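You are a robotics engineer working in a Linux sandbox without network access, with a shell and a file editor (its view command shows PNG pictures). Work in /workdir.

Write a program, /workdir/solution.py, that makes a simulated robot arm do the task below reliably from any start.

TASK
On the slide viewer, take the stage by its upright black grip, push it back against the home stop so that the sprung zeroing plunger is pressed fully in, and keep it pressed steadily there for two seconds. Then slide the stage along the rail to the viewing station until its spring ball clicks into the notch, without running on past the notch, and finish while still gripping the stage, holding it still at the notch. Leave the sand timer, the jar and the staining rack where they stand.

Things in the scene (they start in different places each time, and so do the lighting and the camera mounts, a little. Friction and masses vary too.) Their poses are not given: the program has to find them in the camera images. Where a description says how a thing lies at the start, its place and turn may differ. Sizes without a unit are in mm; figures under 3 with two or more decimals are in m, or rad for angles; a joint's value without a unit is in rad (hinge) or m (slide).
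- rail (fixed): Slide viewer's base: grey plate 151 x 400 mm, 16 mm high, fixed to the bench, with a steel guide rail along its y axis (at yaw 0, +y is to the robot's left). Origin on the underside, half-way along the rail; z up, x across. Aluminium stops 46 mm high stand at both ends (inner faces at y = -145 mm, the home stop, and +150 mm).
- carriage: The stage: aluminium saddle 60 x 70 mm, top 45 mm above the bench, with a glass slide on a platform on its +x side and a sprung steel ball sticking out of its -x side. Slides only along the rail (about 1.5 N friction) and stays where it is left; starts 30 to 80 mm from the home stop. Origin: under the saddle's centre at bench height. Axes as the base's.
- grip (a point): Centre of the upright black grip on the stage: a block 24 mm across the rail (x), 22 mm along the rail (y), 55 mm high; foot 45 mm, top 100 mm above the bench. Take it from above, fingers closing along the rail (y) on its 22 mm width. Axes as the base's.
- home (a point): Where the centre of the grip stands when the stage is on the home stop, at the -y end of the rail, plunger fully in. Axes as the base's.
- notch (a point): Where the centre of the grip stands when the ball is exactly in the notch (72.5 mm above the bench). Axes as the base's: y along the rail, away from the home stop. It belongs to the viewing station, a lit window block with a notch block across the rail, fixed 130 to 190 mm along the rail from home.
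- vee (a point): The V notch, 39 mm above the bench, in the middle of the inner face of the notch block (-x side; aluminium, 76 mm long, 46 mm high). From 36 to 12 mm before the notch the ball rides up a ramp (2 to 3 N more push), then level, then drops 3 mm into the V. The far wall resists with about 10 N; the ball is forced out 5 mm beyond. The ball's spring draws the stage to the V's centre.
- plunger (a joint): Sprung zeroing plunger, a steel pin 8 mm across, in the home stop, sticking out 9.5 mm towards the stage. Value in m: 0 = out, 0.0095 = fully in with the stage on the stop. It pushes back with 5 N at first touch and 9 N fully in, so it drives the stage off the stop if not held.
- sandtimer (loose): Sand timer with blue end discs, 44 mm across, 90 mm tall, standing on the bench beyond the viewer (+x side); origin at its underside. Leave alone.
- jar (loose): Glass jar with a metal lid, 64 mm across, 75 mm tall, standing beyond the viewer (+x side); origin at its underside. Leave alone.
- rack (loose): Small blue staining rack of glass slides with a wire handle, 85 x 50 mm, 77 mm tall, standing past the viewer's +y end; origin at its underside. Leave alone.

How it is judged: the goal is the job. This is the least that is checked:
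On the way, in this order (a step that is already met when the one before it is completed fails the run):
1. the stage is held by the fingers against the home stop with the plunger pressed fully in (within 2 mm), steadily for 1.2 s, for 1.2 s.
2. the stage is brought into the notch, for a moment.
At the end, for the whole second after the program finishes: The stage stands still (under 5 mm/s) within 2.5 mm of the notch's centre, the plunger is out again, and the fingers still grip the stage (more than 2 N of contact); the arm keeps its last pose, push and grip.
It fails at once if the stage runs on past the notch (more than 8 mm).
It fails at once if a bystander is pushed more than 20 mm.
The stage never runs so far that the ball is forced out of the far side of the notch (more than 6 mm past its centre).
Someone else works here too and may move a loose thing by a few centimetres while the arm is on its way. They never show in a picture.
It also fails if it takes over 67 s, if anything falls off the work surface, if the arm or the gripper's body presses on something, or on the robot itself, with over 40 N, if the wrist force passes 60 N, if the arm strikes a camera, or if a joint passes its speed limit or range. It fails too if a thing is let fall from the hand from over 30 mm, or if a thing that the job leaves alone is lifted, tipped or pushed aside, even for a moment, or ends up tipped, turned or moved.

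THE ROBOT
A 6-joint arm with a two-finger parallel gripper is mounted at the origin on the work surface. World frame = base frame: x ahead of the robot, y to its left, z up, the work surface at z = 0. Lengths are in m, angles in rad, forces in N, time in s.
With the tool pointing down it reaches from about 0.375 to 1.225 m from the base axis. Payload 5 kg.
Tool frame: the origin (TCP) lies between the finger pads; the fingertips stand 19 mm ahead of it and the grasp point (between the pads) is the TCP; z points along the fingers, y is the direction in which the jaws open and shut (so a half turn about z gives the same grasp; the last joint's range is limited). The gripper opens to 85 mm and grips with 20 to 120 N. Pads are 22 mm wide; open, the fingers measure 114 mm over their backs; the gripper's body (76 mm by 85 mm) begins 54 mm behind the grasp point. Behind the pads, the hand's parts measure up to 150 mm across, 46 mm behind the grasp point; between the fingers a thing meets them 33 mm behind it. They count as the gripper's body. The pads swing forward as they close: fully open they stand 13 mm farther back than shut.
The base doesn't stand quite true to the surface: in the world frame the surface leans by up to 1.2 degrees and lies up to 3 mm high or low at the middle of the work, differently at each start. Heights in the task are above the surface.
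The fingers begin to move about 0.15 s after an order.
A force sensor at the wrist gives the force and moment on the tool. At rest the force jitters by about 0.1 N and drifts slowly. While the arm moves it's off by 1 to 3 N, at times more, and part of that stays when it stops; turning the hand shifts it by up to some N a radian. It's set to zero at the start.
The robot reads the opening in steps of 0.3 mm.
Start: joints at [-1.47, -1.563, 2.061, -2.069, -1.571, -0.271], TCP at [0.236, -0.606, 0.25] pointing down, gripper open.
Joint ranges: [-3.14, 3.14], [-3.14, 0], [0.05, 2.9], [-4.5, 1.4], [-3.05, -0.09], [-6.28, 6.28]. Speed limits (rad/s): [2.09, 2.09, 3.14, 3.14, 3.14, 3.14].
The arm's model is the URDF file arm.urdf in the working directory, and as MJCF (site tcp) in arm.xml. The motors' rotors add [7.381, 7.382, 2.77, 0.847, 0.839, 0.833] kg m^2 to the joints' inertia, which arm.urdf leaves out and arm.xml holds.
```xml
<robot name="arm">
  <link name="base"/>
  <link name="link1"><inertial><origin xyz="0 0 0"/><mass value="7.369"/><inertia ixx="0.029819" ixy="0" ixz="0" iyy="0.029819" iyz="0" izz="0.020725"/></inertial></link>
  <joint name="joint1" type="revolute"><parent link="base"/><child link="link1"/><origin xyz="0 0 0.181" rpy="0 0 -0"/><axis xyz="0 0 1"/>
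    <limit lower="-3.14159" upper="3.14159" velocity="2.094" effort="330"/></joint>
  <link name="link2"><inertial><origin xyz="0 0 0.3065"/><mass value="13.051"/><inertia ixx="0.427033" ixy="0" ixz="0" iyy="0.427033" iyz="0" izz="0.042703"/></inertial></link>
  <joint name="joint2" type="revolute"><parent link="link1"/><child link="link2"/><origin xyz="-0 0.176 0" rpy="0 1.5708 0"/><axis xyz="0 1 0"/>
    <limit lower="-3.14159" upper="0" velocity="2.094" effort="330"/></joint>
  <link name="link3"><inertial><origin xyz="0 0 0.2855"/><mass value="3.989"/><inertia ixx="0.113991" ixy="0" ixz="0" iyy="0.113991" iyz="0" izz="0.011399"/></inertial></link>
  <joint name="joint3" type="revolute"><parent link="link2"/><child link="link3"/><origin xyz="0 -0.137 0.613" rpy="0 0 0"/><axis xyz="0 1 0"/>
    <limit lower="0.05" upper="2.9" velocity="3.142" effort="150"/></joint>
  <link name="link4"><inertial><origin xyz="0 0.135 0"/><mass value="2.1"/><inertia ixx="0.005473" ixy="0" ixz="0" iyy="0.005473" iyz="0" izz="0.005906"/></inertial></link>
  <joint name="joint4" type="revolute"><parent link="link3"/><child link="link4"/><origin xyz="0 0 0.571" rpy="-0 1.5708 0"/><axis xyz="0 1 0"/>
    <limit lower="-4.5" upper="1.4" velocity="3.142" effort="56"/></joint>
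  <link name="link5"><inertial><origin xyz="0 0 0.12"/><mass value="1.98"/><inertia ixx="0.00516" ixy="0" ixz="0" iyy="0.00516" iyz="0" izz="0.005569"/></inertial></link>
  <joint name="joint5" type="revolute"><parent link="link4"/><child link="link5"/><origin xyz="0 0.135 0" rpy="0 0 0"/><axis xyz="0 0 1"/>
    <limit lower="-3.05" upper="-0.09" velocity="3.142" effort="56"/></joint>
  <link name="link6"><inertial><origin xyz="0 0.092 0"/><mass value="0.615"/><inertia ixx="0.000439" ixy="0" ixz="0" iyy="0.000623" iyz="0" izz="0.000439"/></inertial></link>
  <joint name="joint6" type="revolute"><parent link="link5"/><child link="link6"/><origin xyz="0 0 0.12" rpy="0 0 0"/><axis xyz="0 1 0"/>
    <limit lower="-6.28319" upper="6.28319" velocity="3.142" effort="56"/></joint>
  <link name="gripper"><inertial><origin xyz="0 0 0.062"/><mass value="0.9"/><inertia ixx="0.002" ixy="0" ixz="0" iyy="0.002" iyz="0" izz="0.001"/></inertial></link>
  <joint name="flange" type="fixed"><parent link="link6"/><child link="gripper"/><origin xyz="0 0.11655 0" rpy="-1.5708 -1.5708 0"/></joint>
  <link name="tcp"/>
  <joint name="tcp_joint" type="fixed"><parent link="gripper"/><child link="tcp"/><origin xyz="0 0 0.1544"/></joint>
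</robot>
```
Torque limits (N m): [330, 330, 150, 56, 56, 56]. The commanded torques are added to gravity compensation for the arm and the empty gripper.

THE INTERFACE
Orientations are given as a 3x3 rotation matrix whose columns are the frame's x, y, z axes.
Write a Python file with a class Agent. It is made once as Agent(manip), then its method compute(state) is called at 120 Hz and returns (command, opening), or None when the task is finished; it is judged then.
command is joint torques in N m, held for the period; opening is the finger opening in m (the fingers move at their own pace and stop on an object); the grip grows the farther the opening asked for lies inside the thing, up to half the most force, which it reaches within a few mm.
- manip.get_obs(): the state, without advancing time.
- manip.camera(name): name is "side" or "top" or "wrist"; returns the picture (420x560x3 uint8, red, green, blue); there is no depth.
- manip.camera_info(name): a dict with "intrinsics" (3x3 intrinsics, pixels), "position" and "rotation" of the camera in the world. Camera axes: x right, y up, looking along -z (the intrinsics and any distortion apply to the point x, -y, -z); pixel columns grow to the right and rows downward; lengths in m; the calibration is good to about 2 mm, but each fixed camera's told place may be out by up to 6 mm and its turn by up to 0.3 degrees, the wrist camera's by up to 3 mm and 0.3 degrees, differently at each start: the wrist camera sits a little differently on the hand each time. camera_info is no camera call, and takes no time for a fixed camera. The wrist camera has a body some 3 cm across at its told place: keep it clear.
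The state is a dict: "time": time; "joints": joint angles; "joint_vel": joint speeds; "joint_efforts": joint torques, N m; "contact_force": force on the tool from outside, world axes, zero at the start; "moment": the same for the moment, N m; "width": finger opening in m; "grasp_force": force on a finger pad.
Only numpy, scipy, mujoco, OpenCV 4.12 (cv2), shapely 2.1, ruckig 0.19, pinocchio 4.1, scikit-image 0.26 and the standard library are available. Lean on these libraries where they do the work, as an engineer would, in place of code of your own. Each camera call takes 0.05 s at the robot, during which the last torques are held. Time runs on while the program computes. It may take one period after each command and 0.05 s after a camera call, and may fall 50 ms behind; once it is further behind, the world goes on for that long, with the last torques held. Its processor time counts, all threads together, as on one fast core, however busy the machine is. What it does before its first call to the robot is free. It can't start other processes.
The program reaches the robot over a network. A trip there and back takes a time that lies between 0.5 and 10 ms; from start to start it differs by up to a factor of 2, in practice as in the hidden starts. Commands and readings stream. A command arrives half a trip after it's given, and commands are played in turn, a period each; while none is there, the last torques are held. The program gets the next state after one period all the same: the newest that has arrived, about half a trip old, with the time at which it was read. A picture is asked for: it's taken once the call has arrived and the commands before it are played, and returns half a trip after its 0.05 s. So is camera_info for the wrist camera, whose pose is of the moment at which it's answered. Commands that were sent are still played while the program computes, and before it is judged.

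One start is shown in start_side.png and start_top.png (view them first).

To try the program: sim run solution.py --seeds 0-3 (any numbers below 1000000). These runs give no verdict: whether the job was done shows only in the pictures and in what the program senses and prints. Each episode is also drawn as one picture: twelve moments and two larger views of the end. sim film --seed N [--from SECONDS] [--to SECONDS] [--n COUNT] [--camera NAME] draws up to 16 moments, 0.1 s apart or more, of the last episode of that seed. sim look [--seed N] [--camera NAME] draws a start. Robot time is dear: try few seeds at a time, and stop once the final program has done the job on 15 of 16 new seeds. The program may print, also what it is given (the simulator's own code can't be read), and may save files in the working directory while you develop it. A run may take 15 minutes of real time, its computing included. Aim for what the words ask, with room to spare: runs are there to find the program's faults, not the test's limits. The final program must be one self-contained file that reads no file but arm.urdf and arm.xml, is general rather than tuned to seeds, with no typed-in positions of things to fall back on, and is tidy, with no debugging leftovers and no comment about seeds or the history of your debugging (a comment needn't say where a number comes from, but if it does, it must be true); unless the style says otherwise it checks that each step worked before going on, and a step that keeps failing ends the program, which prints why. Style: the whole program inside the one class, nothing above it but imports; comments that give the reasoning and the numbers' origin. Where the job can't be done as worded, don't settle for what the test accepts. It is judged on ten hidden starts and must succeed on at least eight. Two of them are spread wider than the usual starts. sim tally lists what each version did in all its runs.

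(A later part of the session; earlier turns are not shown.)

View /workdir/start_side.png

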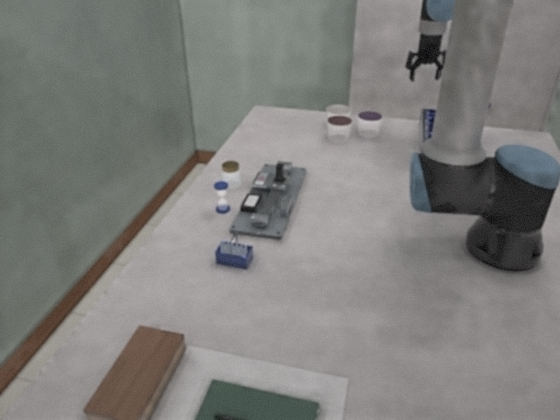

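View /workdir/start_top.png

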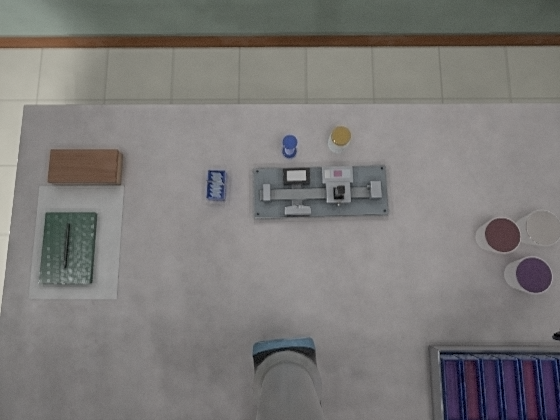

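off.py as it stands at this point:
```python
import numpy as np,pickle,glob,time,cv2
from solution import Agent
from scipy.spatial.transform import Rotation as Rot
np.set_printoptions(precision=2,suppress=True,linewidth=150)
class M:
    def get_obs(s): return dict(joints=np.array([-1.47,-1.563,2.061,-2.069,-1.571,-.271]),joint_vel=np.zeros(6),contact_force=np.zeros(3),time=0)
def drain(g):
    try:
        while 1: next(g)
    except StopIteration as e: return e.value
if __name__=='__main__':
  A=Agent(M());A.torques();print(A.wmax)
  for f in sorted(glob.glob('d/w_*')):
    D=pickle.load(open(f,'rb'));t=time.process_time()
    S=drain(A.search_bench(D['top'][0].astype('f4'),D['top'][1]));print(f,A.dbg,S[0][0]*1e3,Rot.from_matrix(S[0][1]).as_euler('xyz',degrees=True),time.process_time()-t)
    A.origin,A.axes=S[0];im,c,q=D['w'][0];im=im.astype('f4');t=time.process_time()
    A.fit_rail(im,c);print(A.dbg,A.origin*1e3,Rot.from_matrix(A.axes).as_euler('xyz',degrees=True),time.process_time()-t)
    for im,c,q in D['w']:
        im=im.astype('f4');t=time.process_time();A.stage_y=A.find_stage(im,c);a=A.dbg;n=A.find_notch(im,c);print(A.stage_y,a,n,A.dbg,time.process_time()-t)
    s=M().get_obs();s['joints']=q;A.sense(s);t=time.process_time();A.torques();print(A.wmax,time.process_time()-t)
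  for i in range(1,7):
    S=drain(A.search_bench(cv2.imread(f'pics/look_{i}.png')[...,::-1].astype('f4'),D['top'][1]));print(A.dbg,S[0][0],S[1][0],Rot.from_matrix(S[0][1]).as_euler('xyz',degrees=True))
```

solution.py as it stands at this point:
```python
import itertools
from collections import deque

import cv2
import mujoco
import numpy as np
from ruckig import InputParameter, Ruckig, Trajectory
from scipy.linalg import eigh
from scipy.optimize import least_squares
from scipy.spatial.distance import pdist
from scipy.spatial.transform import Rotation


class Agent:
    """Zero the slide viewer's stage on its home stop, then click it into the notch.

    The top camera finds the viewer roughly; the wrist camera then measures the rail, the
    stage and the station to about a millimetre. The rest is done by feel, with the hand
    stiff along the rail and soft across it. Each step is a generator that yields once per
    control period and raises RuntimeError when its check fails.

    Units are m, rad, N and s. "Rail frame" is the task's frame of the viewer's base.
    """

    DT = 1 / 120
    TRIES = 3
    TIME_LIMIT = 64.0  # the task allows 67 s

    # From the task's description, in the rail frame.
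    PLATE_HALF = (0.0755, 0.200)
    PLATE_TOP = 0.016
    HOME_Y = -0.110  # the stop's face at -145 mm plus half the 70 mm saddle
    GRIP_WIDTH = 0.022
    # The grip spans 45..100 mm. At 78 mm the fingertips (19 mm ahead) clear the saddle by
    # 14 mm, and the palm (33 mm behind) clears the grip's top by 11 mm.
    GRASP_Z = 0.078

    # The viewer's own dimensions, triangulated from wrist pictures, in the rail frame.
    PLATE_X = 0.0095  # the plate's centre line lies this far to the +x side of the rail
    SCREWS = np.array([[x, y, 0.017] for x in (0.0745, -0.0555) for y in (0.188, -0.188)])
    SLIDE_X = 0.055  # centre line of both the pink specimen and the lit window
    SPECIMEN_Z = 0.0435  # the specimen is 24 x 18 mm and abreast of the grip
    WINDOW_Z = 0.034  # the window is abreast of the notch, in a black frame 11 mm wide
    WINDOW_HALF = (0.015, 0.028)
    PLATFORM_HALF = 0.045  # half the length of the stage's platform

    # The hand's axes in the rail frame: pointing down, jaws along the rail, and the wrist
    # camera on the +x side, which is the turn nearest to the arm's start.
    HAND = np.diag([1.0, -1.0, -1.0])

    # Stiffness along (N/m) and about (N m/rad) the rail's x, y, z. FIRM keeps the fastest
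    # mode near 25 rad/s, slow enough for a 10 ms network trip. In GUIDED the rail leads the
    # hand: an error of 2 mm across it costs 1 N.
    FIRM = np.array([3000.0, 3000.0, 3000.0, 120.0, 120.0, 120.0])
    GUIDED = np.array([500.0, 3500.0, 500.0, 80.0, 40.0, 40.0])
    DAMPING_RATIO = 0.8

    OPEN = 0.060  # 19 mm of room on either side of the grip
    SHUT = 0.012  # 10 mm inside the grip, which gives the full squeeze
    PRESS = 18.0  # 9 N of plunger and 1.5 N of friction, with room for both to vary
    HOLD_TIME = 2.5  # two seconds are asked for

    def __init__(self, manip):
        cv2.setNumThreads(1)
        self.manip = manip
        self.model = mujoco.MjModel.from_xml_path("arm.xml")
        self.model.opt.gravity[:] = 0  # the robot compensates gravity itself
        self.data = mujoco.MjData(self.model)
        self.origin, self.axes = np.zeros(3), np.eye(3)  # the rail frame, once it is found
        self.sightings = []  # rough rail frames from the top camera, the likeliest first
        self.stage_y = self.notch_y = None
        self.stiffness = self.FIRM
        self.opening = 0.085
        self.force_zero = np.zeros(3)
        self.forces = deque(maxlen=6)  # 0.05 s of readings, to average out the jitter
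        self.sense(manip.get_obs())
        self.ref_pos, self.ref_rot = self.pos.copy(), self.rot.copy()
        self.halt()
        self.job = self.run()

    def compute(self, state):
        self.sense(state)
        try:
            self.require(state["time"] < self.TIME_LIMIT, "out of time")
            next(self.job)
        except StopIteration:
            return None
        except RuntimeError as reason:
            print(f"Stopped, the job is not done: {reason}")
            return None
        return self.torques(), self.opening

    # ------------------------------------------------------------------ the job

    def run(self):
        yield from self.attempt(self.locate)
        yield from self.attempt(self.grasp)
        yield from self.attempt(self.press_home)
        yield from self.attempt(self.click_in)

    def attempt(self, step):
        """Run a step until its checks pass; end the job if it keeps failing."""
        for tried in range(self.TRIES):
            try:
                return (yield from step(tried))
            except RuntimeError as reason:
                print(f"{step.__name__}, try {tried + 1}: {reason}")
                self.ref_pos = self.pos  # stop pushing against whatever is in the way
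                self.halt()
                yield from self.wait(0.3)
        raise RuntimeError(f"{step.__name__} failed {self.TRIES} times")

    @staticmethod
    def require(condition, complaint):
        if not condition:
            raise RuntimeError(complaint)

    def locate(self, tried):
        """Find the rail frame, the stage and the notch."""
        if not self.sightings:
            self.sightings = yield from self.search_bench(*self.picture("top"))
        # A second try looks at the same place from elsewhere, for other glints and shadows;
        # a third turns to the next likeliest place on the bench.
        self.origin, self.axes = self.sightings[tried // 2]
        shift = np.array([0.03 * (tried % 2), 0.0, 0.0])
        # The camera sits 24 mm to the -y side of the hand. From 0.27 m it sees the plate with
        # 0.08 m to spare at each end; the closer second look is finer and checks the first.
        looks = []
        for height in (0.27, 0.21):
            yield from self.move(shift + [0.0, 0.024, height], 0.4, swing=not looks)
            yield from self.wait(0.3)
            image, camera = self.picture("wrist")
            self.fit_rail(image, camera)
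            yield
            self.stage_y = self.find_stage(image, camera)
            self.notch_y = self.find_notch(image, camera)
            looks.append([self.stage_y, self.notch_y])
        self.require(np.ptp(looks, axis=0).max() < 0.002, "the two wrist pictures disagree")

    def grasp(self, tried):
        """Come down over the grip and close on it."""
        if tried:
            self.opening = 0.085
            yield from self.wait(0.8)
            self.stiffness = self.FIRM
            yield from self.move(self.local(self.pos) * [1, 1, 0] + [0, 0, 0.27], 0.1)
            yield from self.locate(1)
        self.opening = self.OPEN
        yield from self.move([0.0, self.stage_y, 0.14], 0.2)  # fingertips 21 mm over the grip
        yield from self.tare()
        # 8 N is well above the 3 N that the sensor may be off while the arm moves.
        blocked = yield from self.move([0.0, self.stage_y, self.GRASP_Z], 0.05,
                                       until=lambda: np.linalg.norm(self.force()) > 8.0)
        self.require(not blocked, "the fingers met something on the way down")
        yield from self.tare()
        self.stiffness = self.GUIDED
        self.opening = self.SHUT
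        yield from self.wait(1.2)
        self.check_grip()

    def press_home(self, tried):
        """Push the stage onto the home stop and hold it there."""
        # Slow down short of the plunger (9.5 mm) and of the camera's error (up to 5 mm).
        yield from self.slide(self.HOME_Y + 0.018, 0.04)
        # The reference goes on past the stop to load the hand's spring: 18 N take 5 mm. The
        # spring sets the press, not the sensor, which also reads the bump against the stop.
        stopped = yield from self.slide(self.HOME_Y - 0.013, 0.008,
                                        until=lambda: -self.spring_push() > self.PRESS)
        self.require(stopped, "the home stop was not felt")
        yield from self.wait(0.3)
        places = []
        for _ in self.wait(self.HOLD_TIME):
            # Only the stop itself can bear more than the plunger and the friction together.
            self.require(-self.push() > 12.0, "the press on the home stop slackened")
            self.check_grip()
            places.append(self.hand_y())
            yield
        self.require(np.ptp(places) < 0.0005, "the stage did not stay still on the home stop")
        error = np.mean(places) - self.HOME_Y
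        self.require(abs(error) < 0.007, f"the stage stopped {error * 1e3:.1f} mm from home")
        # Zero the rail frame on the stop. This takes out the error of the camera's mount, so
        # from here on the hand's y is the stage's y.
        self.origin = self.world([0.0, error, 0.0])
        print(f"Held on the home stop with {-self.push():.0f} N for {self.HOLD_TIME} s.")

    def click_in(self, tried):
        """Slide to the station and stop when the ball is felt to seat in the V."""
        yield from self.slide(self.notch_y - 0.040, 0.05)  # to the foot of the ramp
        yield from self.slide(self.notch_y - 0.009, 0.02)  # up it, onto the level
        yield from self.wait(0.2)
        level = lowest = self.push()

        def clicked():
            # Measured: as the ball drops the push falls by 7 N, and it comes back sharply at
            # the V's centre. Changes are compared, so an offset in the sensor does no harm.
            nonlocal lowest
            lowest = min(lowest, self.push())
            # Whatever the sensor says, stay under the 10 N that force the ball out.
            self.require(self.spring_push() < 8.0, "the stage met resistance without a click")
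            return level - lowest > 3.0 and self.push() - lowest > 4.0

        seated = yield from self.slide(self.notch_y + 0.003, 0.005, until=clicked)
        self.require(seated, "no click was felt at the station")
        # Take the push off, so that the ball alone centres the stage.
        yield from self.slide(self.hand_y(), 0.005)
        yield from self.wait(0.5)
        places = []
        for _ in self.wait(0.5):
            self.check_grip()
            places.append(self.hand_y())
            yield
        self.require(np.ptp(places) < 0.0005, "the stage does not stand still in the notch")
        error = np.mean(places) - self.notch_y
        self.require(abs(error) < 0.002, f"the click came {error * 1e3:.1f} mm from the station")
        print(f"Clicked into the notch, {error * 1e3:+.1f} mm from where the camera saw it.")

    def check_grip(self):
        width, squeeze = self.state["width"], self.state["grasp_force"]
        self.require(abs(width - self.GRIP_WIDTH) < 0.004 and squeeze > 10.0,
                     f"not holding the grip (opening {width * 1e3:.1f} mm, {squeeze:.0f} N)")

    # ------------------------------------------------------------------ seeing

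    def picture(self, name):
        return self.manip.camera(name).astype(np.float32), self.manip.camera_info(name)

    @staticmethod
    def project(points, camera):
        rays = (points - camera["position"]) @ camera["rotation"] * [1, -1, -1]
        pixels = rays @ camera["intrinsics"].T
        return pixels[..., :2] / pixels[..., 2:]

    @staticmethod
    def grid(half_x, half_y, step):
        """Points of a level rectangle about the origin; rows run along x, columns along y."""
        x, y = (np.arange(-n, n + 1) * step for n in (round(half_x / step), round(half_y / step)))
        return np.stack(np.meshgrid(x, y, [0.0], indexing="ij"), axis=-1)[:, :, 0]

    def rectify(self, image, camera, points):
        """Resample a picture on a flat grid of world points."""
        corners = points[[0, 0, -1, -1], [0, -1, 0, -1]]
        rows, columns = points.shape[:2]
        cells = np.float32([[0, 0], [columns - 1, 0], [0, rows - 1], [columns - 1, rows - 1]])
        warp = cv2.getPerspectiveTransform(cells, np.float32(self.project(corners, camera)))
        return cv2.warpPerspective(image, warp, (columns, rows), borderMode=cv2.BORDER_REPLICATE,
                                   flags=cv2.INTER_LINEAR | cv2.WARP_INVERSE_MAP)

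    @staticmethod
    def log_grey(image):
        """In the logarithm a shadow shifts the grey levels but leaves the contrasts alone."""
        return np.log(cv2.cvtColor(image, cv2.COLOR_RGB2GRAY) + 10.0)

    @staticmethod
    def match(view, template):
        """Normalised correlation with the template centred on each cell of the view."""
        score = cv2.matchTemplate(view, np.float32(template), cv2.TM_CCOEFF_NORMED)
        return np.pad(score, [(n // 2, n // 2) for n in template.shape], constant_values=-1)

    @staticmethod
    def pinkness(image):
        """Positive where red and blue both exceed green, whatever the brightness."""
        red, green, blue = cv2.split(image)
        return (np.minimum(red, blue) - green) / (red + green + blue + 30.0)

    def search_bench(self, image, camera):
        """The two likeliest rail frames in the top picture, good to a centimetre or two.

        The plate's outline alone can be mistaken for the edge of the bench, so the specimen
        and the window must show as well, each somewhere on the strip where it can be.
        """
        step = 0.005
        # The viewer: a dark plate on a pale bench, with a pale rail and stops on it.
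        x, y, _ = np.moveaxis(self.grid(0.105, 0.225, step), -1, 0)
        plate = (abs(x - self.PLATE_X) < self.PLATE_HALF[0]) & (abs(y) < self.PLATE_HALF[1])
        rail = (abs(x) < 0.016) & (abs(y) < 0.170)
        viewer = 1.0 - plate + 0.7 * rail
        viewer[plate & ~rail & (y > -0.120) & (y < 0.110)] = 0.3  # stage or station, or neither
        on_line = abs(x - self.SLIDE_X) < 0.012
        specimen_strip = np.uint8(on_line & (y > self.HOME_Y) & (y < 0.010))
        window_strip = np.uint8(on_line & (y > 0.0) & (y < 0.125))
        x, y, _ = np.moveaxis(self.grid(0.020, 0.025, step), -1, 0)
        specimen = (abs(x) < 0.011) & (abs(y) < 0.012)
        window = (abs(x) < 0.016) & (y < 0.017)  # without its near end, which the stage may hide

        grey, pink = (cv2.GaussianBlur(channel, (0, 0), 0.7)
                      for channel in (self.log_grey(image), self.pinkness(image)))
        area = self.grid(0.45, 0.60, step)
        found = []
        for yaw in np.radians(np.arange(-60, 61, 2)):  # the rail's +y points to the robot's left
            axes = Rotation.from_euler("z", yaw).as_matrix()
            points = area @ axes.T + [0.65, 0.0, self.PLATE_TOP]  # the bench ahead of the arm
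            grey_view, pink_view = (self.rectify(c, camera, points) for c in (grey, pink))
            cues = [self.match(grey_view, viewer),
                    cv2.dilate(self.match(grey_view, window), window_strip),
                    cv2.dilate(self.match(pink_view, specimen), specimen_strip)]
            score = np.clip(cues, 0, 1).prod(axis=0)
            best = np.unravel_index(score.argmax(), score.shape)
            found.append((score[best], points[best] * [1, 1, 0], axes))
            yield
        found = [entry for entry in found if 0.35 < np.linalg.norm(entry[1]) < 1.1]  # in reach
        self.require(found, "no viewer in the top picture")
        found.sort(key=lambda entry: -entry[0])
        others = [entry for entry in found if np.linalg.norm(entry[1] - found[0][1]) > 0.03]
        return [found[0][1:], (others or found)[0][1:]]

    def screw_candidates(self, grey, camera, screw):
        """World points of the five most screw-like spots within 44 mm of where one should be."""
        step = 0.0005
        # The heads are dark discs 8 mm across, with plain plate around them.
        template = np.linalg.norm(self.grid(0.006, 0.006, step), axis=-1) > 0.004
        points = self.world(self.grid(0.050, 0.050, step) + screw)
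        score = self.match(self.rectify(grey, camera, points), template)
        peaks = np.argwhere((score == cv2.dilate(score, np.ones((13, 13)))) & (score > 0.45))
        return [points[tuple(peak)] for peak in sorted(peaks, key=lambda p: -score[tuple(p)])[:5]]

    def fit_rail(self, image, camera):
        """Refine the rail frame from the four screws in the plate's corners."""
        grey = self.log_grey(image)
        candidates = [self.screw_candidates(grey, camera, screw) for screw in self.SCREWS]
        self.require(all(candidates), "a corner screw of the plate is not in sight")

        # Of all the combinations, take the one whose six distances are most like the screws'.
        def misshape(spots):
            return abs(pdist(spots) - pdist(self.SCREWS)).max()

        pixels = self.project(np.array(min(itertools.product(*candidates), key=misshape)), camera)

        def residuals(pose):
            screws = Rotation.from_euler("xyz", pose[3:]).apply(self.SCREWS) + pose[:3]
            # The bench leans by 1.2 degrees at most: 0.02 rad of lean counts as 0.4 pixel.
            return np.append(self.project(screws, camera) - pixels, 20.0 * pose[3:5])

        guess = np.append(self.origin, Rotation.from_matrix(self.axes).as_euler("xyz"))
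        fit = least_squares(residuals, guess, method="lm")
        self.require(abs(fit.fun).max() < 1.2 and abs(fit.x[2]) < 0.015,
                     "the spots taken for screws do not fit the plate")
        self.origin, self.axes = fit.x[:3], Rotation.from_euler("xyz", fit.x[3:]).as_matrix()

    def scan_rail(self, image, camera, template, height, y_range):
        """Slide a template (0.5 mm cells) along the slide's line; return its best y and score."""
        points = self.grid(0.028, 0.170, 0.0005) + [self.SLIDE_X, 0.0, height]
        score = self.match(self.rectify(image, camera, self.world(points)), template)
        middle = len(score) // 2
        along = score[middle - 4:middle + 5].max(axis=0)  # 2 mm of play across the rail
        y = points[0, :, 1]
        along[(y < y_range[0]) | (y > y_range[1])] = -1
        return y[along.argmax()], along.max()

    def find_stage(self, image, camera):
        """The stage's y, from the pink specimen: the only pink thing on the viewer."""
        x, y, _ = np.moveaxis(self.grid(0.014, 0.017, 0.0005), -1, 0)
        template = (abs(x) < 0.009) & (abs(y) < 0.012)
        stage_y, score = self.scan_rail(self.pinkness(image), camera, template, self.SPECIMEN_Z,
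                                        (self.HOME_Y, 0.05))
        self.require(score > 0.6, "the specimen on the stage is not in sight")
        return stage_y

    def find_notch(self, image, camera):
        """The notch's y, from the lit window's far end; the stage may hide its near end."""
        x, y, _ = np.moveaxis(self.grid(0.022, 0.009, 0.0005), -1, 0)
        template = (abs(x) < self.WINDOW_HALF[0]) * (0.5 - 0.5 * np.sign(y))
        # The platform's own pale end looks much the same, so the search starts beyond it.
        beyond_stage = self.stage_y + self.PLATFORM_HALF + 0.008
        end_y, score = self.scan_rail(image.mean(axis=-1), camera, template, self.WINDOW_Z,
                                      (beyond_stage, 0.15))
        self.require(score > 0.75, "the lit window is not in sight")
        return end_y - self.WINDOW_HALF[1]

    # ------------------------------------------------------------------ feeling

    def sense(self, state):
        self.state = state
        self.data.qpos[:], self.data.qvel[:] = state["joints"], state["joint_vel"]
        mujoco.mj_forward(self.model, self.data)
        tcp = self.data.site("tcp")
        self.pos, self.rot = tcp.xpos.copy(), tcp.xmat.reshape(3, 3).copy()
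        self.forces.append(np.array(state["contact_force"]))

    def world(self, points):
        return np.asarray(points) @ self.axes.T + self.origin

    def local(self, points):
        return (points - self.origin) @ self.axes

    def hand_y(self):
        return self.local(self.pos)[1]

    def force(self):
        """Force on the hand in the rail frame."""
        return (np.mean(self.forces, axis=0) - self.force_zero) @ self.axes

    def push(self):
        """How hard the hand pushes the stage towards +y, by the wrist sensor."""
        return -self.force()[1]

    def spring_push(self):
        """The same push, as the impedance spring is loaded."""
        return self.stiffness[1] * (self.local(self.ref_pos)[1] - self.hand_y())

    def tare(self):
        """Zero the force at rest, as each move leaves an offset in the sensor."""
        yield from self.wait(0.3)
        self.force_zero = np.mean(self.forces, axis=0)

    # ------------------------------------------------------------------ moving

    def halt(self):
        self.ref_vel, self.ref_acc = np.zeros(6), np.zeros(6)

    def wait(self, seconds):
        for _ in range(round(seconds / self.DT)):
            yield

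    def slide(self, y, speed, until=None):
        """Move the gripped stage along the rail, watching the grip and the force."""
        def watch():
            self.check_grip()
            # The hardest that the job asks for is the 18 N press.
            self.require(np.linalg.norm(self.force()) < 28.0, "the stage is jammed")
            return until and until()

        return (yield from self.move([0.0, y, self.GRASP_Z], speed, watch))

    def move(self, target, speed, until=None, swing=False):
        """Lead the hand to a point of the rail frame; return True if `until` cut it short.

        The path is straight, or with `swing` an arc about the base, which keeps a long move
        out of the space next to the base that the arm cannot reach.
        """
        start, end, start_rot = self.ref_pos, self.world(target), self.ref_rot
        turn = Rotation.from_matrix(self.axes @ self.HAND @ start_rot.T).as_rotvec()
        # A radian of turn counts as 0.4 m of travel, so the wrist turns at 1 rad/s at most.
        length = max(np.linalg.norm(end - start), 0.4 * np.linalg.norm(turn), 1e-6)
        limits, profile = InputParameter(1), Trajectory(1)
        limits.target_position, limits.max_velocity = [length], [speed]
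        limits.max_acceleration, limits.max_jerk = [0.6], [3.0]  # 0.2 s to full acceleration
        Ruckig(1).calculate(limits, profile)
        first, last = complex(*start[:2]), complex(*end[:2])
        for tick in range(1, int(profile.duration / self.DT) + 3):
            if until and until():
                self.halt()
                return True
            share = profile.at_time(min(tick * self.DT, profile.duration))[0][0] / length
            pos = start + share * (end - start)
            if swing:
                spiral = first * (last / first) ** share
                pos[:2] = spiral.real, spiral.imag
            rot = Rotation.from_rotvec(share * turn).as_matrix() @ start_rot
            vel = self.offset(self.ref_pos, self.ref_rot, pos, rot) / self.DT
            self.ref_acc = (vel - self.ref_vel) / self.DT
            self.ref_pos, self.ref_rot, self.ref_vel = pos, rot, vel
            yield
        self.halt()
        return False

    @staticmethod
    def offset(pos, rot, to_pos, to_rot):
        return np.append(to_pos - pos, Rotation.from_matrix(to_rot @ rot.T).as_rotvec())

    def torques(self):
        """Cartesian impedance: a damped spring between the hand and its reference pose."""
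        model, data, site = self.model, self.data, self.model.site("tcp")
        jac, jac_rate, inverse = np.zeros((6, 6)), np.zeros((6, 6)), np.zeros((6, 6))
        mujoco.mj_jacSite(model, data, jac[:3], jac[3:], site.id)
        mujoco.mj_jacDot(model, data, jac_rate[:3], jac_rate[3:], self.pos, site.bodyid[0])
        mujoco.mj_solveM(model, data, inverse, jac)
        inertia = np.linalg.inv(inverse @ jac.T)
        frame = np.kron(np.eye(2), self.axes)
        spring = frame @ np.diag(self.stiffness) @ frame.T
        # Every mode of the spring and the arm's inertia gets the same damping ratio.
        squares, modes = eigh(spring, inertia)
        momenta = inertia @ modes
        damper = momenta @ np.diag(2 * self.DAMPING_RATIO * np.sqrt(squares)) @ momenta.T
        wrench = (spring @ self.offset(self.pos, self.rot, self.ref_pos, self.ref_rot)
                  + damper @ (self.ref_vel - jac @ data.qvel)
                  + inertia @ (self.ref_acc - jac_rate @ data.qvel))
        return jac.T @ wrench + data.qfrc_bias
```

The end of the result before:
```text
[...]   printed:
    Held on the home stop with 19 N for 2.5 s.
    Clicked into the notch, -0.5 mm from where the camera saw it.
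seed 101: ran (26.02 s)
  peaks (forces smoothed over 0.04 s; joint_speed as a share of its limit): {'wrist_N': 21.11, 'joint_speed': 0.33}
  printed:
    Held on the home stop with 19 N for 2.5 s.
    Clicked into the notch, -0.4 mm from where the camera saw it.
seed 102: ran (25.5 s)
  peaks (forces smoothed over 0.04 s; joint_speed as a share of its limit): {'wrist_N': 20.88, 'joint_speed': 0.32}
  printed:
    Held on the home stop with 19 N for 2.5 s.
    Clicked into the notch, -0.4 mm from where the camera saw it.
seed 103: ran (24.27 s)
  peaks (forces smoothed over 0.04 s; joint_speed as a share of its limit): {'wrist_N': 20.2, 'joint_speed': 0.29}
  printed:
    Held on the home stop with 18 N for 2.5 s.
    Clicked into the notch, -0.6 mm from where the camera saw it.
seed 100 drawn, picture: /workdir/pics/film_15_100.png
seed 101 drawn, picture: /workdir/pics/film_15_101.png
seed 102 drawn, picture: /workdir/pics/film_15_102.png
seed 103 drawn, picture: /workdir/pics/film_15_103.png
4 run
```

```bash
cd /workdir; sim run solution.py --seeds 104-109
```

View /workdir/pics/film_15_101.png

```text
seed 104: ran (25.78 s)
  peaks (forces smoothed over 0.04 s; joint_speed as a share of its limit): {'wrist_N': 21.66, 'joint_speed': 0.34}
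  printed:
    Held on the home stop with 19 N for 2.5 s.
    Clicked into the notch, -0.6 mm from where the camera saw it.
seed 105: ran (24.42 s)
  peaks (forces smoothed over 0.04 s; joint_speed as a share of its limit): {'wrist_N': 20.7, 'joint_speed': 0.33}
  printed:
    Held on the home stop with 18 N for 2.5 s.
    Clicked into the notch, -0.9 mm from where the camera saw it.
seed 106: ran (23.75 s)
  peaks (forces smoothed over 0.04 s; joint_speed as a share of its limit): {'wrist_N': 20.36, 'joint_speed': 0.3}
  printed:
    Held on the home stop with 18 N for 2.5 s.
    Clicked into the notch, -0.5 mm from where the camera saw it.
seed 107: ran (23.99 s)
  peaks (forces smoothed over 0.04 s; joint_speed as a share of its limit): {'wrist_N': 20.91, 'joint_speed': 0.33}
  printed:
    Held on the home stop with 18 N for 2.5 s.
    Clicked into the notch, -0.7 mm from where the camera saw it.
seed 108: ran (8.68 s)
  peaks (forces smoothed over 0.04 s; joint_speed as a share of its limit): {'wrist_N': 1.04, 'joint_speed': 0.31}
  printed:
    locate, try 1: the spots taken for screws do not fit the plate
    locate, try 2: the spots taken for screws do not fit the plate
    locate, try 3: the spots taken for screws do not fit the plate
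    Stopped, the job is not done: locate failed 3 times
seed 109: ran (25.67 s)
  peaks (forces smoothed over 0.04 s; joint_speed as a share of its limit): {'wrist_N': 20.65, 'joint_speed': 0.32}
  printed:
    locate, try 1: a corner screw of the plate is not in sight
    Held on the home stop with 18 N for 2.5 s.
    Clicked into the notch, -1.6 mm from where the camera saw it.
seed 104 drawn, picture: /workdir/pics/film_21_104.png
seed 105 drawn, picture: /workdir/pics/film_21_105.png
seed 106 drawn, picture: /workdir/pics/film_21_106.png
seed 107 drawn, picture: /workdir/pics/film_21_107.png
seed 108 drawn, picture: /workdir/pics/film_21_108.png
seed 109 drawn, picture: /workdir/pics/film_21_109.png
6 run
```

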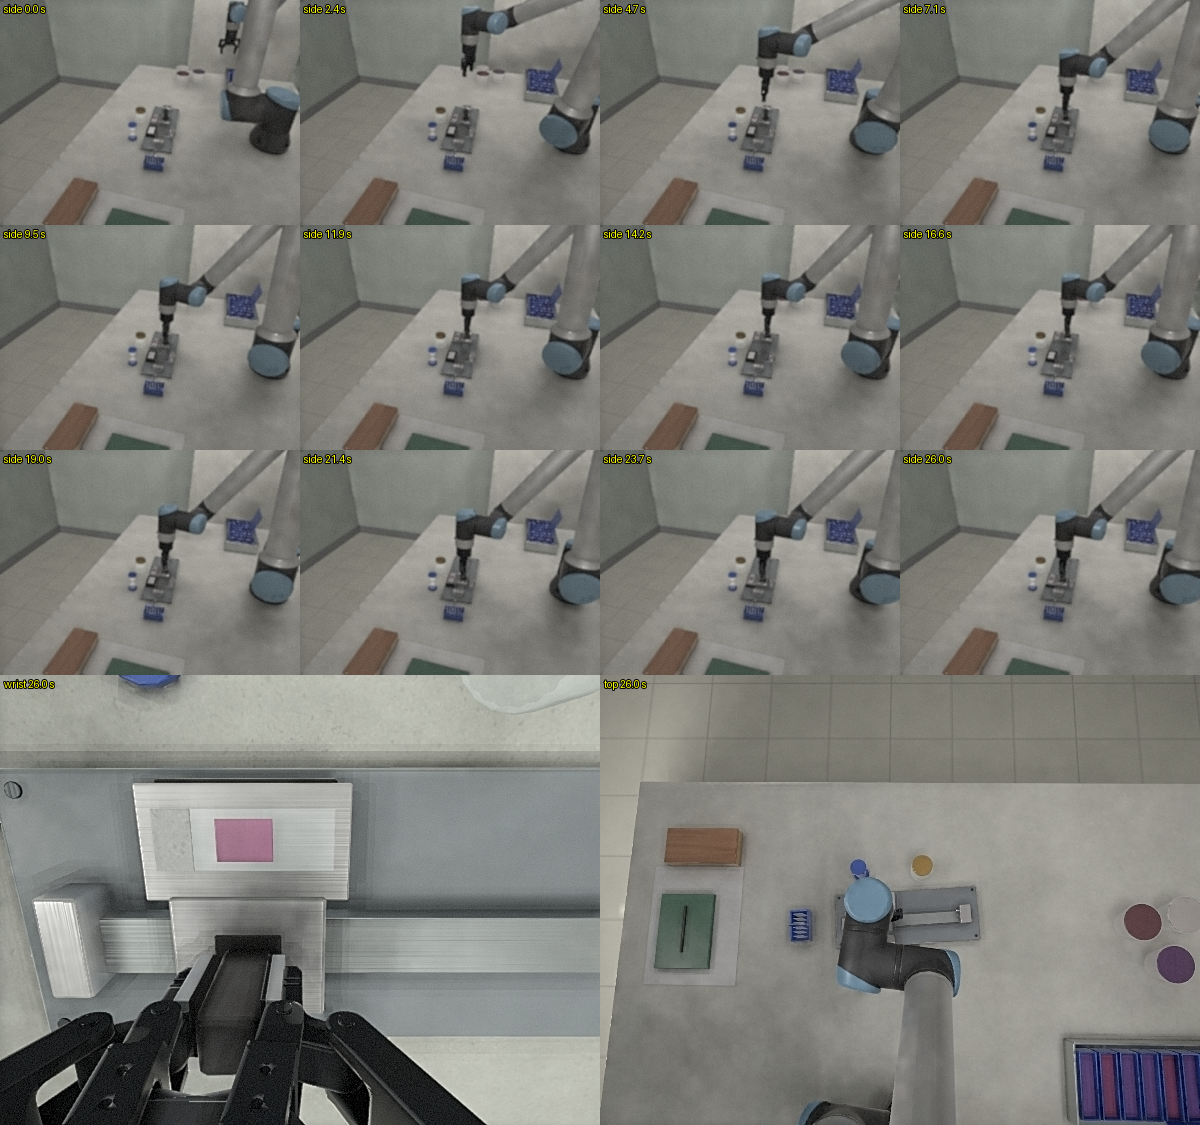

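```bash
cd /workdir; cat > looktail.py <<'E'

import pickle as _p
_B=Agent
class Agent(_B):
    def __init__(s,m):
        s.P=[];super().__init__(m)
    def picture(s,n):
        r=super().picture(n);s.P.append((r[0].astype('u1'),r[1],s.origin,s.axes));return r
    def run(s):
        try: yield from s.attempt(s.locate)
        finally: _p.dump(s.P,open('d/l_%d_%d.pk'%tuple(s.P[1][2][:2]*1e3),'wb'))
E
cat solution.py looktail.py > look.py; sim run look.py --seeds 108-109; cat > show.py <<'E'
from off import *
A=Agent(M());out=[]
for f in sorted(glob.glob('d/l_*')):
  for im,c,o,R in pickle.load(open(f,'rb'))[1:4]:
    A.origin,A.axes=o,R;g=A.log_grey(im.astype('f4'));v=cv2.resize(im[:300,:,::-1],None,fx=2,fy=2,interpolation=cv2.INTER_CUBIC)
    for s in A.SCREWS:
        for k,p in enumerate(A.screw_candidates(g,c,s)): cv2.circle(v,tuple((A.project(p,c)*2+.5).round().astype(int).tolist()),16,(0,0,255) if k==0 else (0,255,255),1)
    out.append(v)
cv2.imwrite('m.png',np.hstack([np.vstack(out[:3]),np.vstack(out[3:6])]))
E
python show.py
```

View /workdir/m.png

```text
seed 108: ran (8.68 s)
  peaks (forces smoothed over 0.04 s; joint_speed as a share of its limit): {'wrist_N': 1.04, 'joint_speed': 0.31}
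  printed:
    locate, try 1: the spots taken for screws do not fit the plate
    locate, try 2: the spots taken for screws do not fit the plate
    locate, try 3: the spots taken for screws do not fit the plate
    Stopped, the job is not done: locate failed 3 times
seed 109: ran (7.86 s)
  peaks (forces smoothed over 0.04 s; joint_speed as a share of its limit): {'wrist_N': 1.06, 'joint_speed': 0.32}
  printed:
    locate, try 1: a corner screw of the plate is not in sight
seed 108 drawn, picture: /workdir/pics/film_23_108.png
seed 109 drawn, picture: /workdir/pics/film_23_109.png
2 run
```

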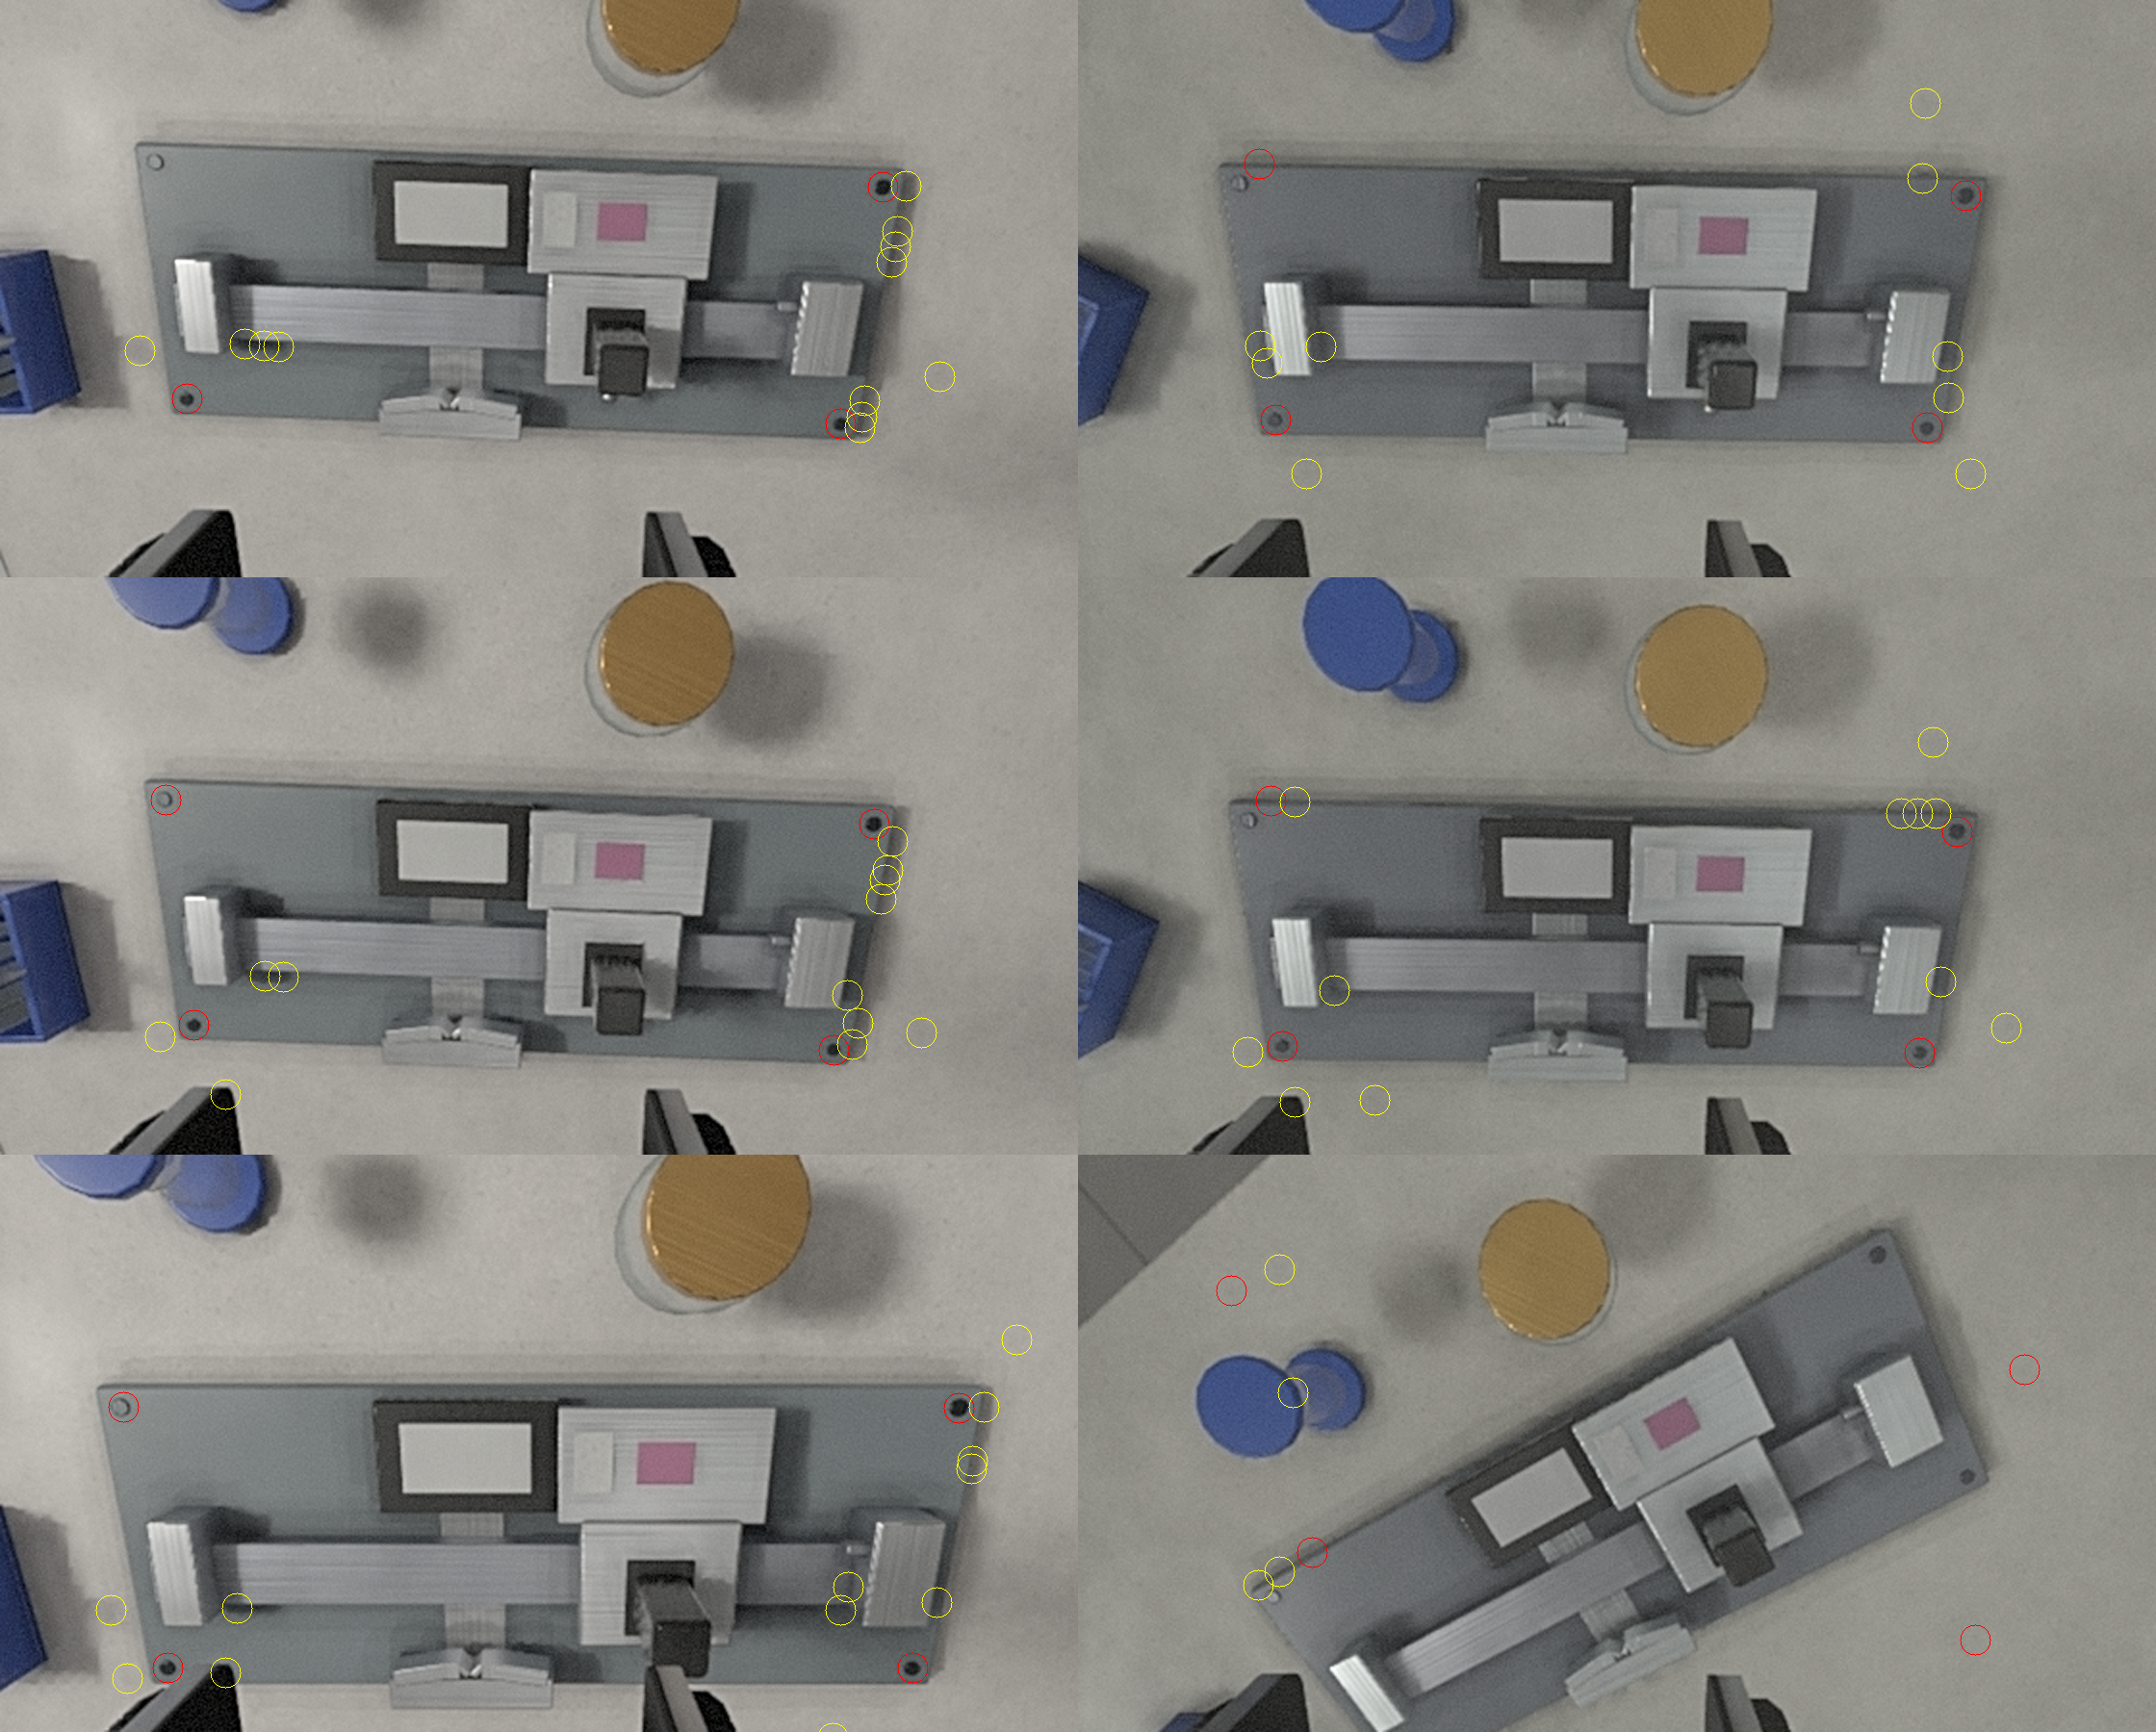

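```bash
cd /workdir; cp solution.py v1.py; python - <<'E'
s=open('solution.py').read()
a=s.index('    def screw_candidates'); b=s.index('    def scan_rail')
s=s[:a]+'''    def screw_candidates(self, grey, camera, screw):
        """The four roundest spots within 45 mm of where a screw should be, as (point, score).

        A steel head looks dark or pale as the light catches it, so only its rim is sought:
        gradients that point along the radius, inwards or outwards, on a circle 8 mm across.
        """
        step = 0.0005
        points = self.grid(0.045, 0.045, step) + screw
        view = cv2.GaussianBlur(self.rectify(grey, camera, self.world(points)), (0, 0), 1.2)
        down, across = np.gradient(view)
        # Squaring the gradient as a complex number drops its sign. Dividing by its size makes
        # faint and strong edges count alike, down to the noise of about 0.01 per cell.
        size = down ** 2 + across ** 2 + 0.01 ** 2
        x, y, _ = np.moveaxis(self.grid(0.006, 0.006, step), -1, 0)
        rim = np.exp(-0.5 * ((np.hypot(x, y) - 0.004) / 0.0007) ** 2)
        kernel = rim / rim.sum() * np.exp(2j * np.arctan2(y, x))
        score = (cv2.filter2D((down ** 2 - across ** 2) / size, -1, kernel.real)
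                 + cv2.filter2D(2 * down * across / size, -1, kernel.imag))
        # A perfect rim scores 1, a straight edge or a corner much less.
        peaks = np.argwhere((score == cv2.dilate(score, np.ones((13, 13)))) & (score > 0.25))
        peaks = sorted(map(tuple, peaks), key=lambda peak: -score[peak])[:4]
        return [(points[peak], score[peak]) for peak in peaks]

    def find_screws(self, image, camera):
        """Three or four of the plate's screws: their rail coordinates and their pixels."""
        grey = self.log_grey(image)
        candidates = [self.screw_candidates(grey, camera, screw) for screw in self.SCREWS]
        best_score, best = 0.0, None
        for group in ([0, 1, 2, 3], [0, 1, 2], [0, 1, 3], [0, 2, 3], [1, 2, 3]):
            spans = pdist(self.SCREWS[group])
            for choice in itertools.product(*(candidates[index] for index in group)):
                spots, scores = zip(*choice)
                if sum(scores) <= best_score:
                    continue
                # The spots must have the screws' shape. The bench's unknown height scales it
                # by up to 3 %, and its lean bends it by a millimetre or two.
                seen = pdist(spots)
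                scale = seen.sum() / spans.sum()
                if abs(scale - 1) < 0.03 and abs(seen - scale * spans).max() < 0.003:
                    best_score, best = sum(scores), (self.SCREWS[group], spots)
        self.require(best, "fewer than three of the plate's screws are in sight")
        return best[0], self.project(self.world(best[1]), camera)

    def fit_rail(self, sightings):
        """Fit the rail frame to all (screws, pixels, camera) that the wrist camera has seen."""
        def residuals(pose):
            turn = Rotation.from_euler("xyz", pose[3:])
            misses = [self.project(turn.apply(screws) + pose[:3], camera) - pixels
                      for screws, pixels, camera in sightings]
            # The bench leans by 1.2 degrees at most: 0.02 rad of lean counts as 0.3 pixel.
            return np.append(np.vstack(misses), 15.0 * pose[3:5])

        guess = np.append(self.origin, Rotation.from_matrix(self.axes).as_euler("xyz"))
        fit = least_squares(residuals, guess, loss="soft_l1", f_scale=0.5, x_scale=0.001)
        self.require(abs(fit.fun).max() < 2.0 and abs(fit.x[2]) < 0.015,
                     "the spots taken for screws do not fit the plate")
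        self.origin, self.axes = fit.x[:3], Rotation.from_euler("xyz", fit.x[3:]).as_matrix()

'''+s[b:]
a=s.index('        if not self.sightings:'); b=s.index('    def grasp')
s=s[:a]+'''        if not self.rough_frame:
            self.rough_frame = yield from self.search_bench(*self.picture("top"))
        self.origin, self.axes = self.rough_frame
        # Each try looks from a different place, for other glints and shadows.
        shift = np.array([[0.0, 0.0, 0.0], [-0.03, 0.03, 0.0], [0.02, -0.03, 0.02]])[tried]
        # The camera sits 24 mm to the -y side of the hand. From 0.27 m it sees the plate with
        # 0.08 m to spare at each end; the closer second look is finer and checks the first.
        sightings, places = [], []
        for height in (0.27, 0.21):
            yield from self.move(shift + [0.0, 0.024, height], 0.4, swing=not places)
            yield from self.wait(0.3)
            image, camera = self.picture("wrist")
            sightings.append((*self.find_screws(image, camera), camera))
            yield from self.wait(0.1)  # lets the control loop catch up between computations
            self.fit_rail(sightings)
            yield from self.wait(0.1)
            self.stage_y = self.find_stage(image, camera)
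            self.notch_y = self.find_notch(image, camera)
            places.append([self.stage_y, self.notch_y])
        self.require(np.ptp(places, axis=0).max() < 0.003, "the two wrist pictures disagree")

'''+s[b:]
s=s.replace("self.sightings = []  # rough rail frames from the top camera, the likeliest first","self.rough_frame = None  # the same, as the top camera saw it")
s=s.replace("The two likeliest rail frames in the top picture","The rail frame in the top picture")
a=s.index('        found = [entry for entry in found if 0.35'); b=s.index('    def screw_candidates')
s=s[:a]+'''        score, origin, axes = max(found, key=lambda entry: entry[0])
        # Measured: the viewer scores 0.25 to 0.5.
        self.require(score > 0.15, "no viewer in the top picture")
        return origin, axes

'''+s[b:]
s=s.replace('''            score = np.clip(cues, 0, 1).prod(axis=0)
''','''            distance = np.hypot(points[..., 0], points[..., 1])
            score = np.clip(cues, 0, 1).prod(axis=0) * ((distance > 0.35) & (distance < 1.1))
''').replace("            distance = np.hypot(points[..., 0], points[..., 1])\n","            distance = np.hypot(points[..., 0], points[..., 1])  # it must be within reach\n")
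s=s.replace("abs(error) < 0.002, f\"the click","abs(error) < 0.003, f\"the click")
open('solution.py','w').write(s)
E
cat > chk.py <<'E'
from off import *
A=Agent(M());sets=[]
for f in sorted(glob.glob('d/l_*')):
    P=pickle.load(open(f,'rb'));sets.append((P[1][2:],[p[:2] for p in P[1:(4 if np.allclose(P[1][2],P[2][2]) and np.linalg.norm(P[3][2]-P[1][2])<.028 else 3)]]))
for f in sorted(glob.glob('d/r_*')):
    D=pickle.load(open(f,'rb'));sets.append(((D['o']+.01*np.array([1,1,0]),D['R']),D['P'][1:]))
for f in sorted(glob.glob('d/w_*')):
    D=pickle.load(open(f,'rb'));sets.append(((D['c'][0],Rot.from_euler('z',D['c'][1]).as_matrix()),[w[:2] for w in D['w']][::3]))
if __name__=='__main__':
  for fr,P in sets:
    A.origin,A.axes=fr;S=[];print()
    for im,c in P:
        im=im.astype('f4');print([[round(float(v),2) for p,v in A.screw_candidates(A.log_grey(im),c,s)] for s in A.SCREWS])
        try:
            t=time.process_time();S.append((*A.find_screws(im,c),c));t1=time.process_time();A.fit_rail(S);t2=time.process_time();A.stage_y=A.find_stage(im,c)
            print('  ',len(S[-1][0]),A.origin*1e3,Rot.from_matrix(A.axes).as_euler('xyz',degrees=True),'res %.2f'%max(abs(A.project(A.world(a),k)-b).max() for a,b,k in S),round(A.stage_y*1e3,1),round(A.find_notch(im,c)*1e3,1),round(t1-t,3),round(t2-t1,3))
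        except RuntimeError as e: print(e)
E
python chk.py
```

```text

[[0.63, 0.43, 0.42, 0.33], [0.94, 0.34, 0.28, 0.26], [0.88, 0.39, 0.37, 0.36], [0.95, 0.4, 0.36, 0.34]]
   4 [629.68 151.5   -0.29] [-1.03 -0.51 -7.93] res 0.30 -52.5 33.0 0.033 0.024
[[0.63, 0.29, 0.29, 0.26], [0.93, 0.26, 0.25], [0.91, 0.52, 0.45, 0.38], [0.95, 0.34, 0.31, 0.31]]
   4 [629.63 151.83  -0.21] [-1.07 -0.44 -7.92] res 0.52 -52.5 33.0 0.04 0.008
[[0.59, 0.27], [0.91, 0.26], [0.88, 0.51, 0.35, 0.35], [0.93, 0.36, 0.3, 0.29]]
   4 [629.52 151.72  -0.06] [-1.03 -0.52 -7.95] res 0.43 -52.5 33.0 0.031 0.006

[[0.45, 0.29, 0.27, 0.26], [0.86, 0.28, 0.28, 0.27], [0.76, 0.39, 0.37, 0.36], [0.9, 0.4, 0.4, 0.35]]
   4 [684.88 -16.4    0.12] [ 0.68 -0.26 -7.03] res 0.28 -57.5 26.0 0.033 0.011
[[0.56, 0.29, 0.29, 0.27], [0.87, 0.28, 0.28, 0.26], [0.74, 0.38, 0.37, 0.37], [0.82, 0.39, 0.37, 0.35]]
   4 [684.96 -16.2    0.22] [ 0.7  -0.42 -7.04] res 0.64 -57.5 26.0 0.032 0.005

[[0.93, 0.3, 0.26], [0.95, 0.29, 0.27, 0.27], [0.93, 0.36, 0.36, 0.34], [0.93, 0.35, 0.34, 0.31]]
   4 [485.37 -56.4    1.88] [-0.71 -0.59 15.46] res 0.12 -59.5 34.0 0.036 0.01
[[0.83, 0.32], [0.92, 0.32, 0.32, 0.32], [0.94, 0.41, 0.4, 0.33], [0.94, 0.36, 0.34, 0.29]]
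   4 [485.1  -56.49   2.  ] [-0.74 -0.48 15.47] res 0.36 -59.5 34.0 0.037 0.009

[[0.87, 0.27], [0.95, 0.28], [0.94, 0.31, 0.31, 0.31], [0.96, 0.36, 0.33, 0.3]]
   4 [520.61 149.03   0.86] [-1.42  0.28 15.03] res 0.17 -63.5 41.5 0.038 0.01
[[0.82, 0.28, 0.25], [0.91, 0.29, 0.26], [0.88, 0.5, 0.38, 0.37], [0.93, 0.4, 0.38, 0.32]]
   4 [520.5  148.94   0.57] [-1.27  0.27 14.99] res 0.32 -63.5 42.0 0.037 0.008

[[0.86, 0.35, 0.28], [0.88, 0.29, 0.28, 0.28], [0.82, 0.3, 0.27, 0.27], [0.84, 0.39, 0.32, 0.31]]
   4 [590.17   2.55  -1.36] [ -0.78   0.7  -20.08] res 0.15 -50.0 76.0 0.032 0.008
[[0.85, 0.33, 0.32, 0.27], [0.85, 0.32, 0.3, 0.28], [0.54, 0.45, 0.45, 0.3], [0.9, 0.4, 0.35, 0.29]]
   4 [590.17   2.55  -1.36] [ -0.78   0.7  -20.08] res 0.15 -50.0 76.0 0.035 0.002

[[0.85], [0.94, 0.3, 0.27], [0.9, 0.38, 0.35, 0.33], [0.94, 0.35, 0.34, 0.31]]
   4 [678.2   38.8    1.64] [ 0.48 -0.23  9.19] res 0.14 -74.0 79.5 0.033 0.01
[[0.85], [0.89, 0.26, 0.26], [0.84, 0.43, 0.4, 0.3], [0.92, 0.41, 0.39, 0.32]]
   4 [678.    38.59   1.56] [ 0.68 -0.25  9.16] res 0.45 -73.5 80.0 0.033 0.006

[[0.87, 0.3], [0.88, 0.27, 0.25], [0.86, 0.35, 0.32, 0.32], [0.95, 0.32, 0.3, 0.28]]
   4 [483.85  18.84  -4.37] [ 0.45 -1.08  3.75] res 0.05 -43.0 47.0 0.032 0.011
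[[], [0.92, 0.33, 0.3, 0.3], [0.56, 0.39, 0.35, 0.29], [0.91, 0.33, 0.32, 0.32]]
   3 [483.8   18.89  -4.61] [ 0.32 -1.31  3.78] res 0.43 -43.5 46.5 0.034 0.006

[[0.89, 0.36, 0.25], [0.85, 0.34, 0.33, 0.29], [0.8, 0.36, 0.36, 0.34], [0.87, 0.37, 0.37, 0.36]]
   4 [570.32  36.93   0.05] [ 0.62  1.03 20.63] res 0.09 -52.0 46.5 0.032 0.014
[[], [0.78, 0.34], [0.78, 0.42, 0.37, 0.32], [0.87, 0.36, 0.35, 0.33]]
   3 [570.35  37.02  -0.12] [ 0.52  0.94 20.62] res 0.33 -52.5 46.0 0.036 0.006

[[0.92, 0.28, 0.27, 0.26], [0.94, 0.29, 0.28], [0.89, 0.39, 0.32, 0.31], [0.88, 0.35, 0.33, 0.3]]
   4 [ 606.46 -105.92   -4.06] [  0.61   0.23 -18.77] res 0.07 -66.5 64.5 0.041 0.019
[[], [0.9, 0.37, 0.31, 0.27], [0.63, 0.38, 0.35, 0.34], [0.86, 0.36, 0.35, 0.31]]
   3 [ 606.28 -106.1    -4.39] [  0.73   0.14 -18.8 ] res 0.27 -66.0 65.0 0.043 0.008
```

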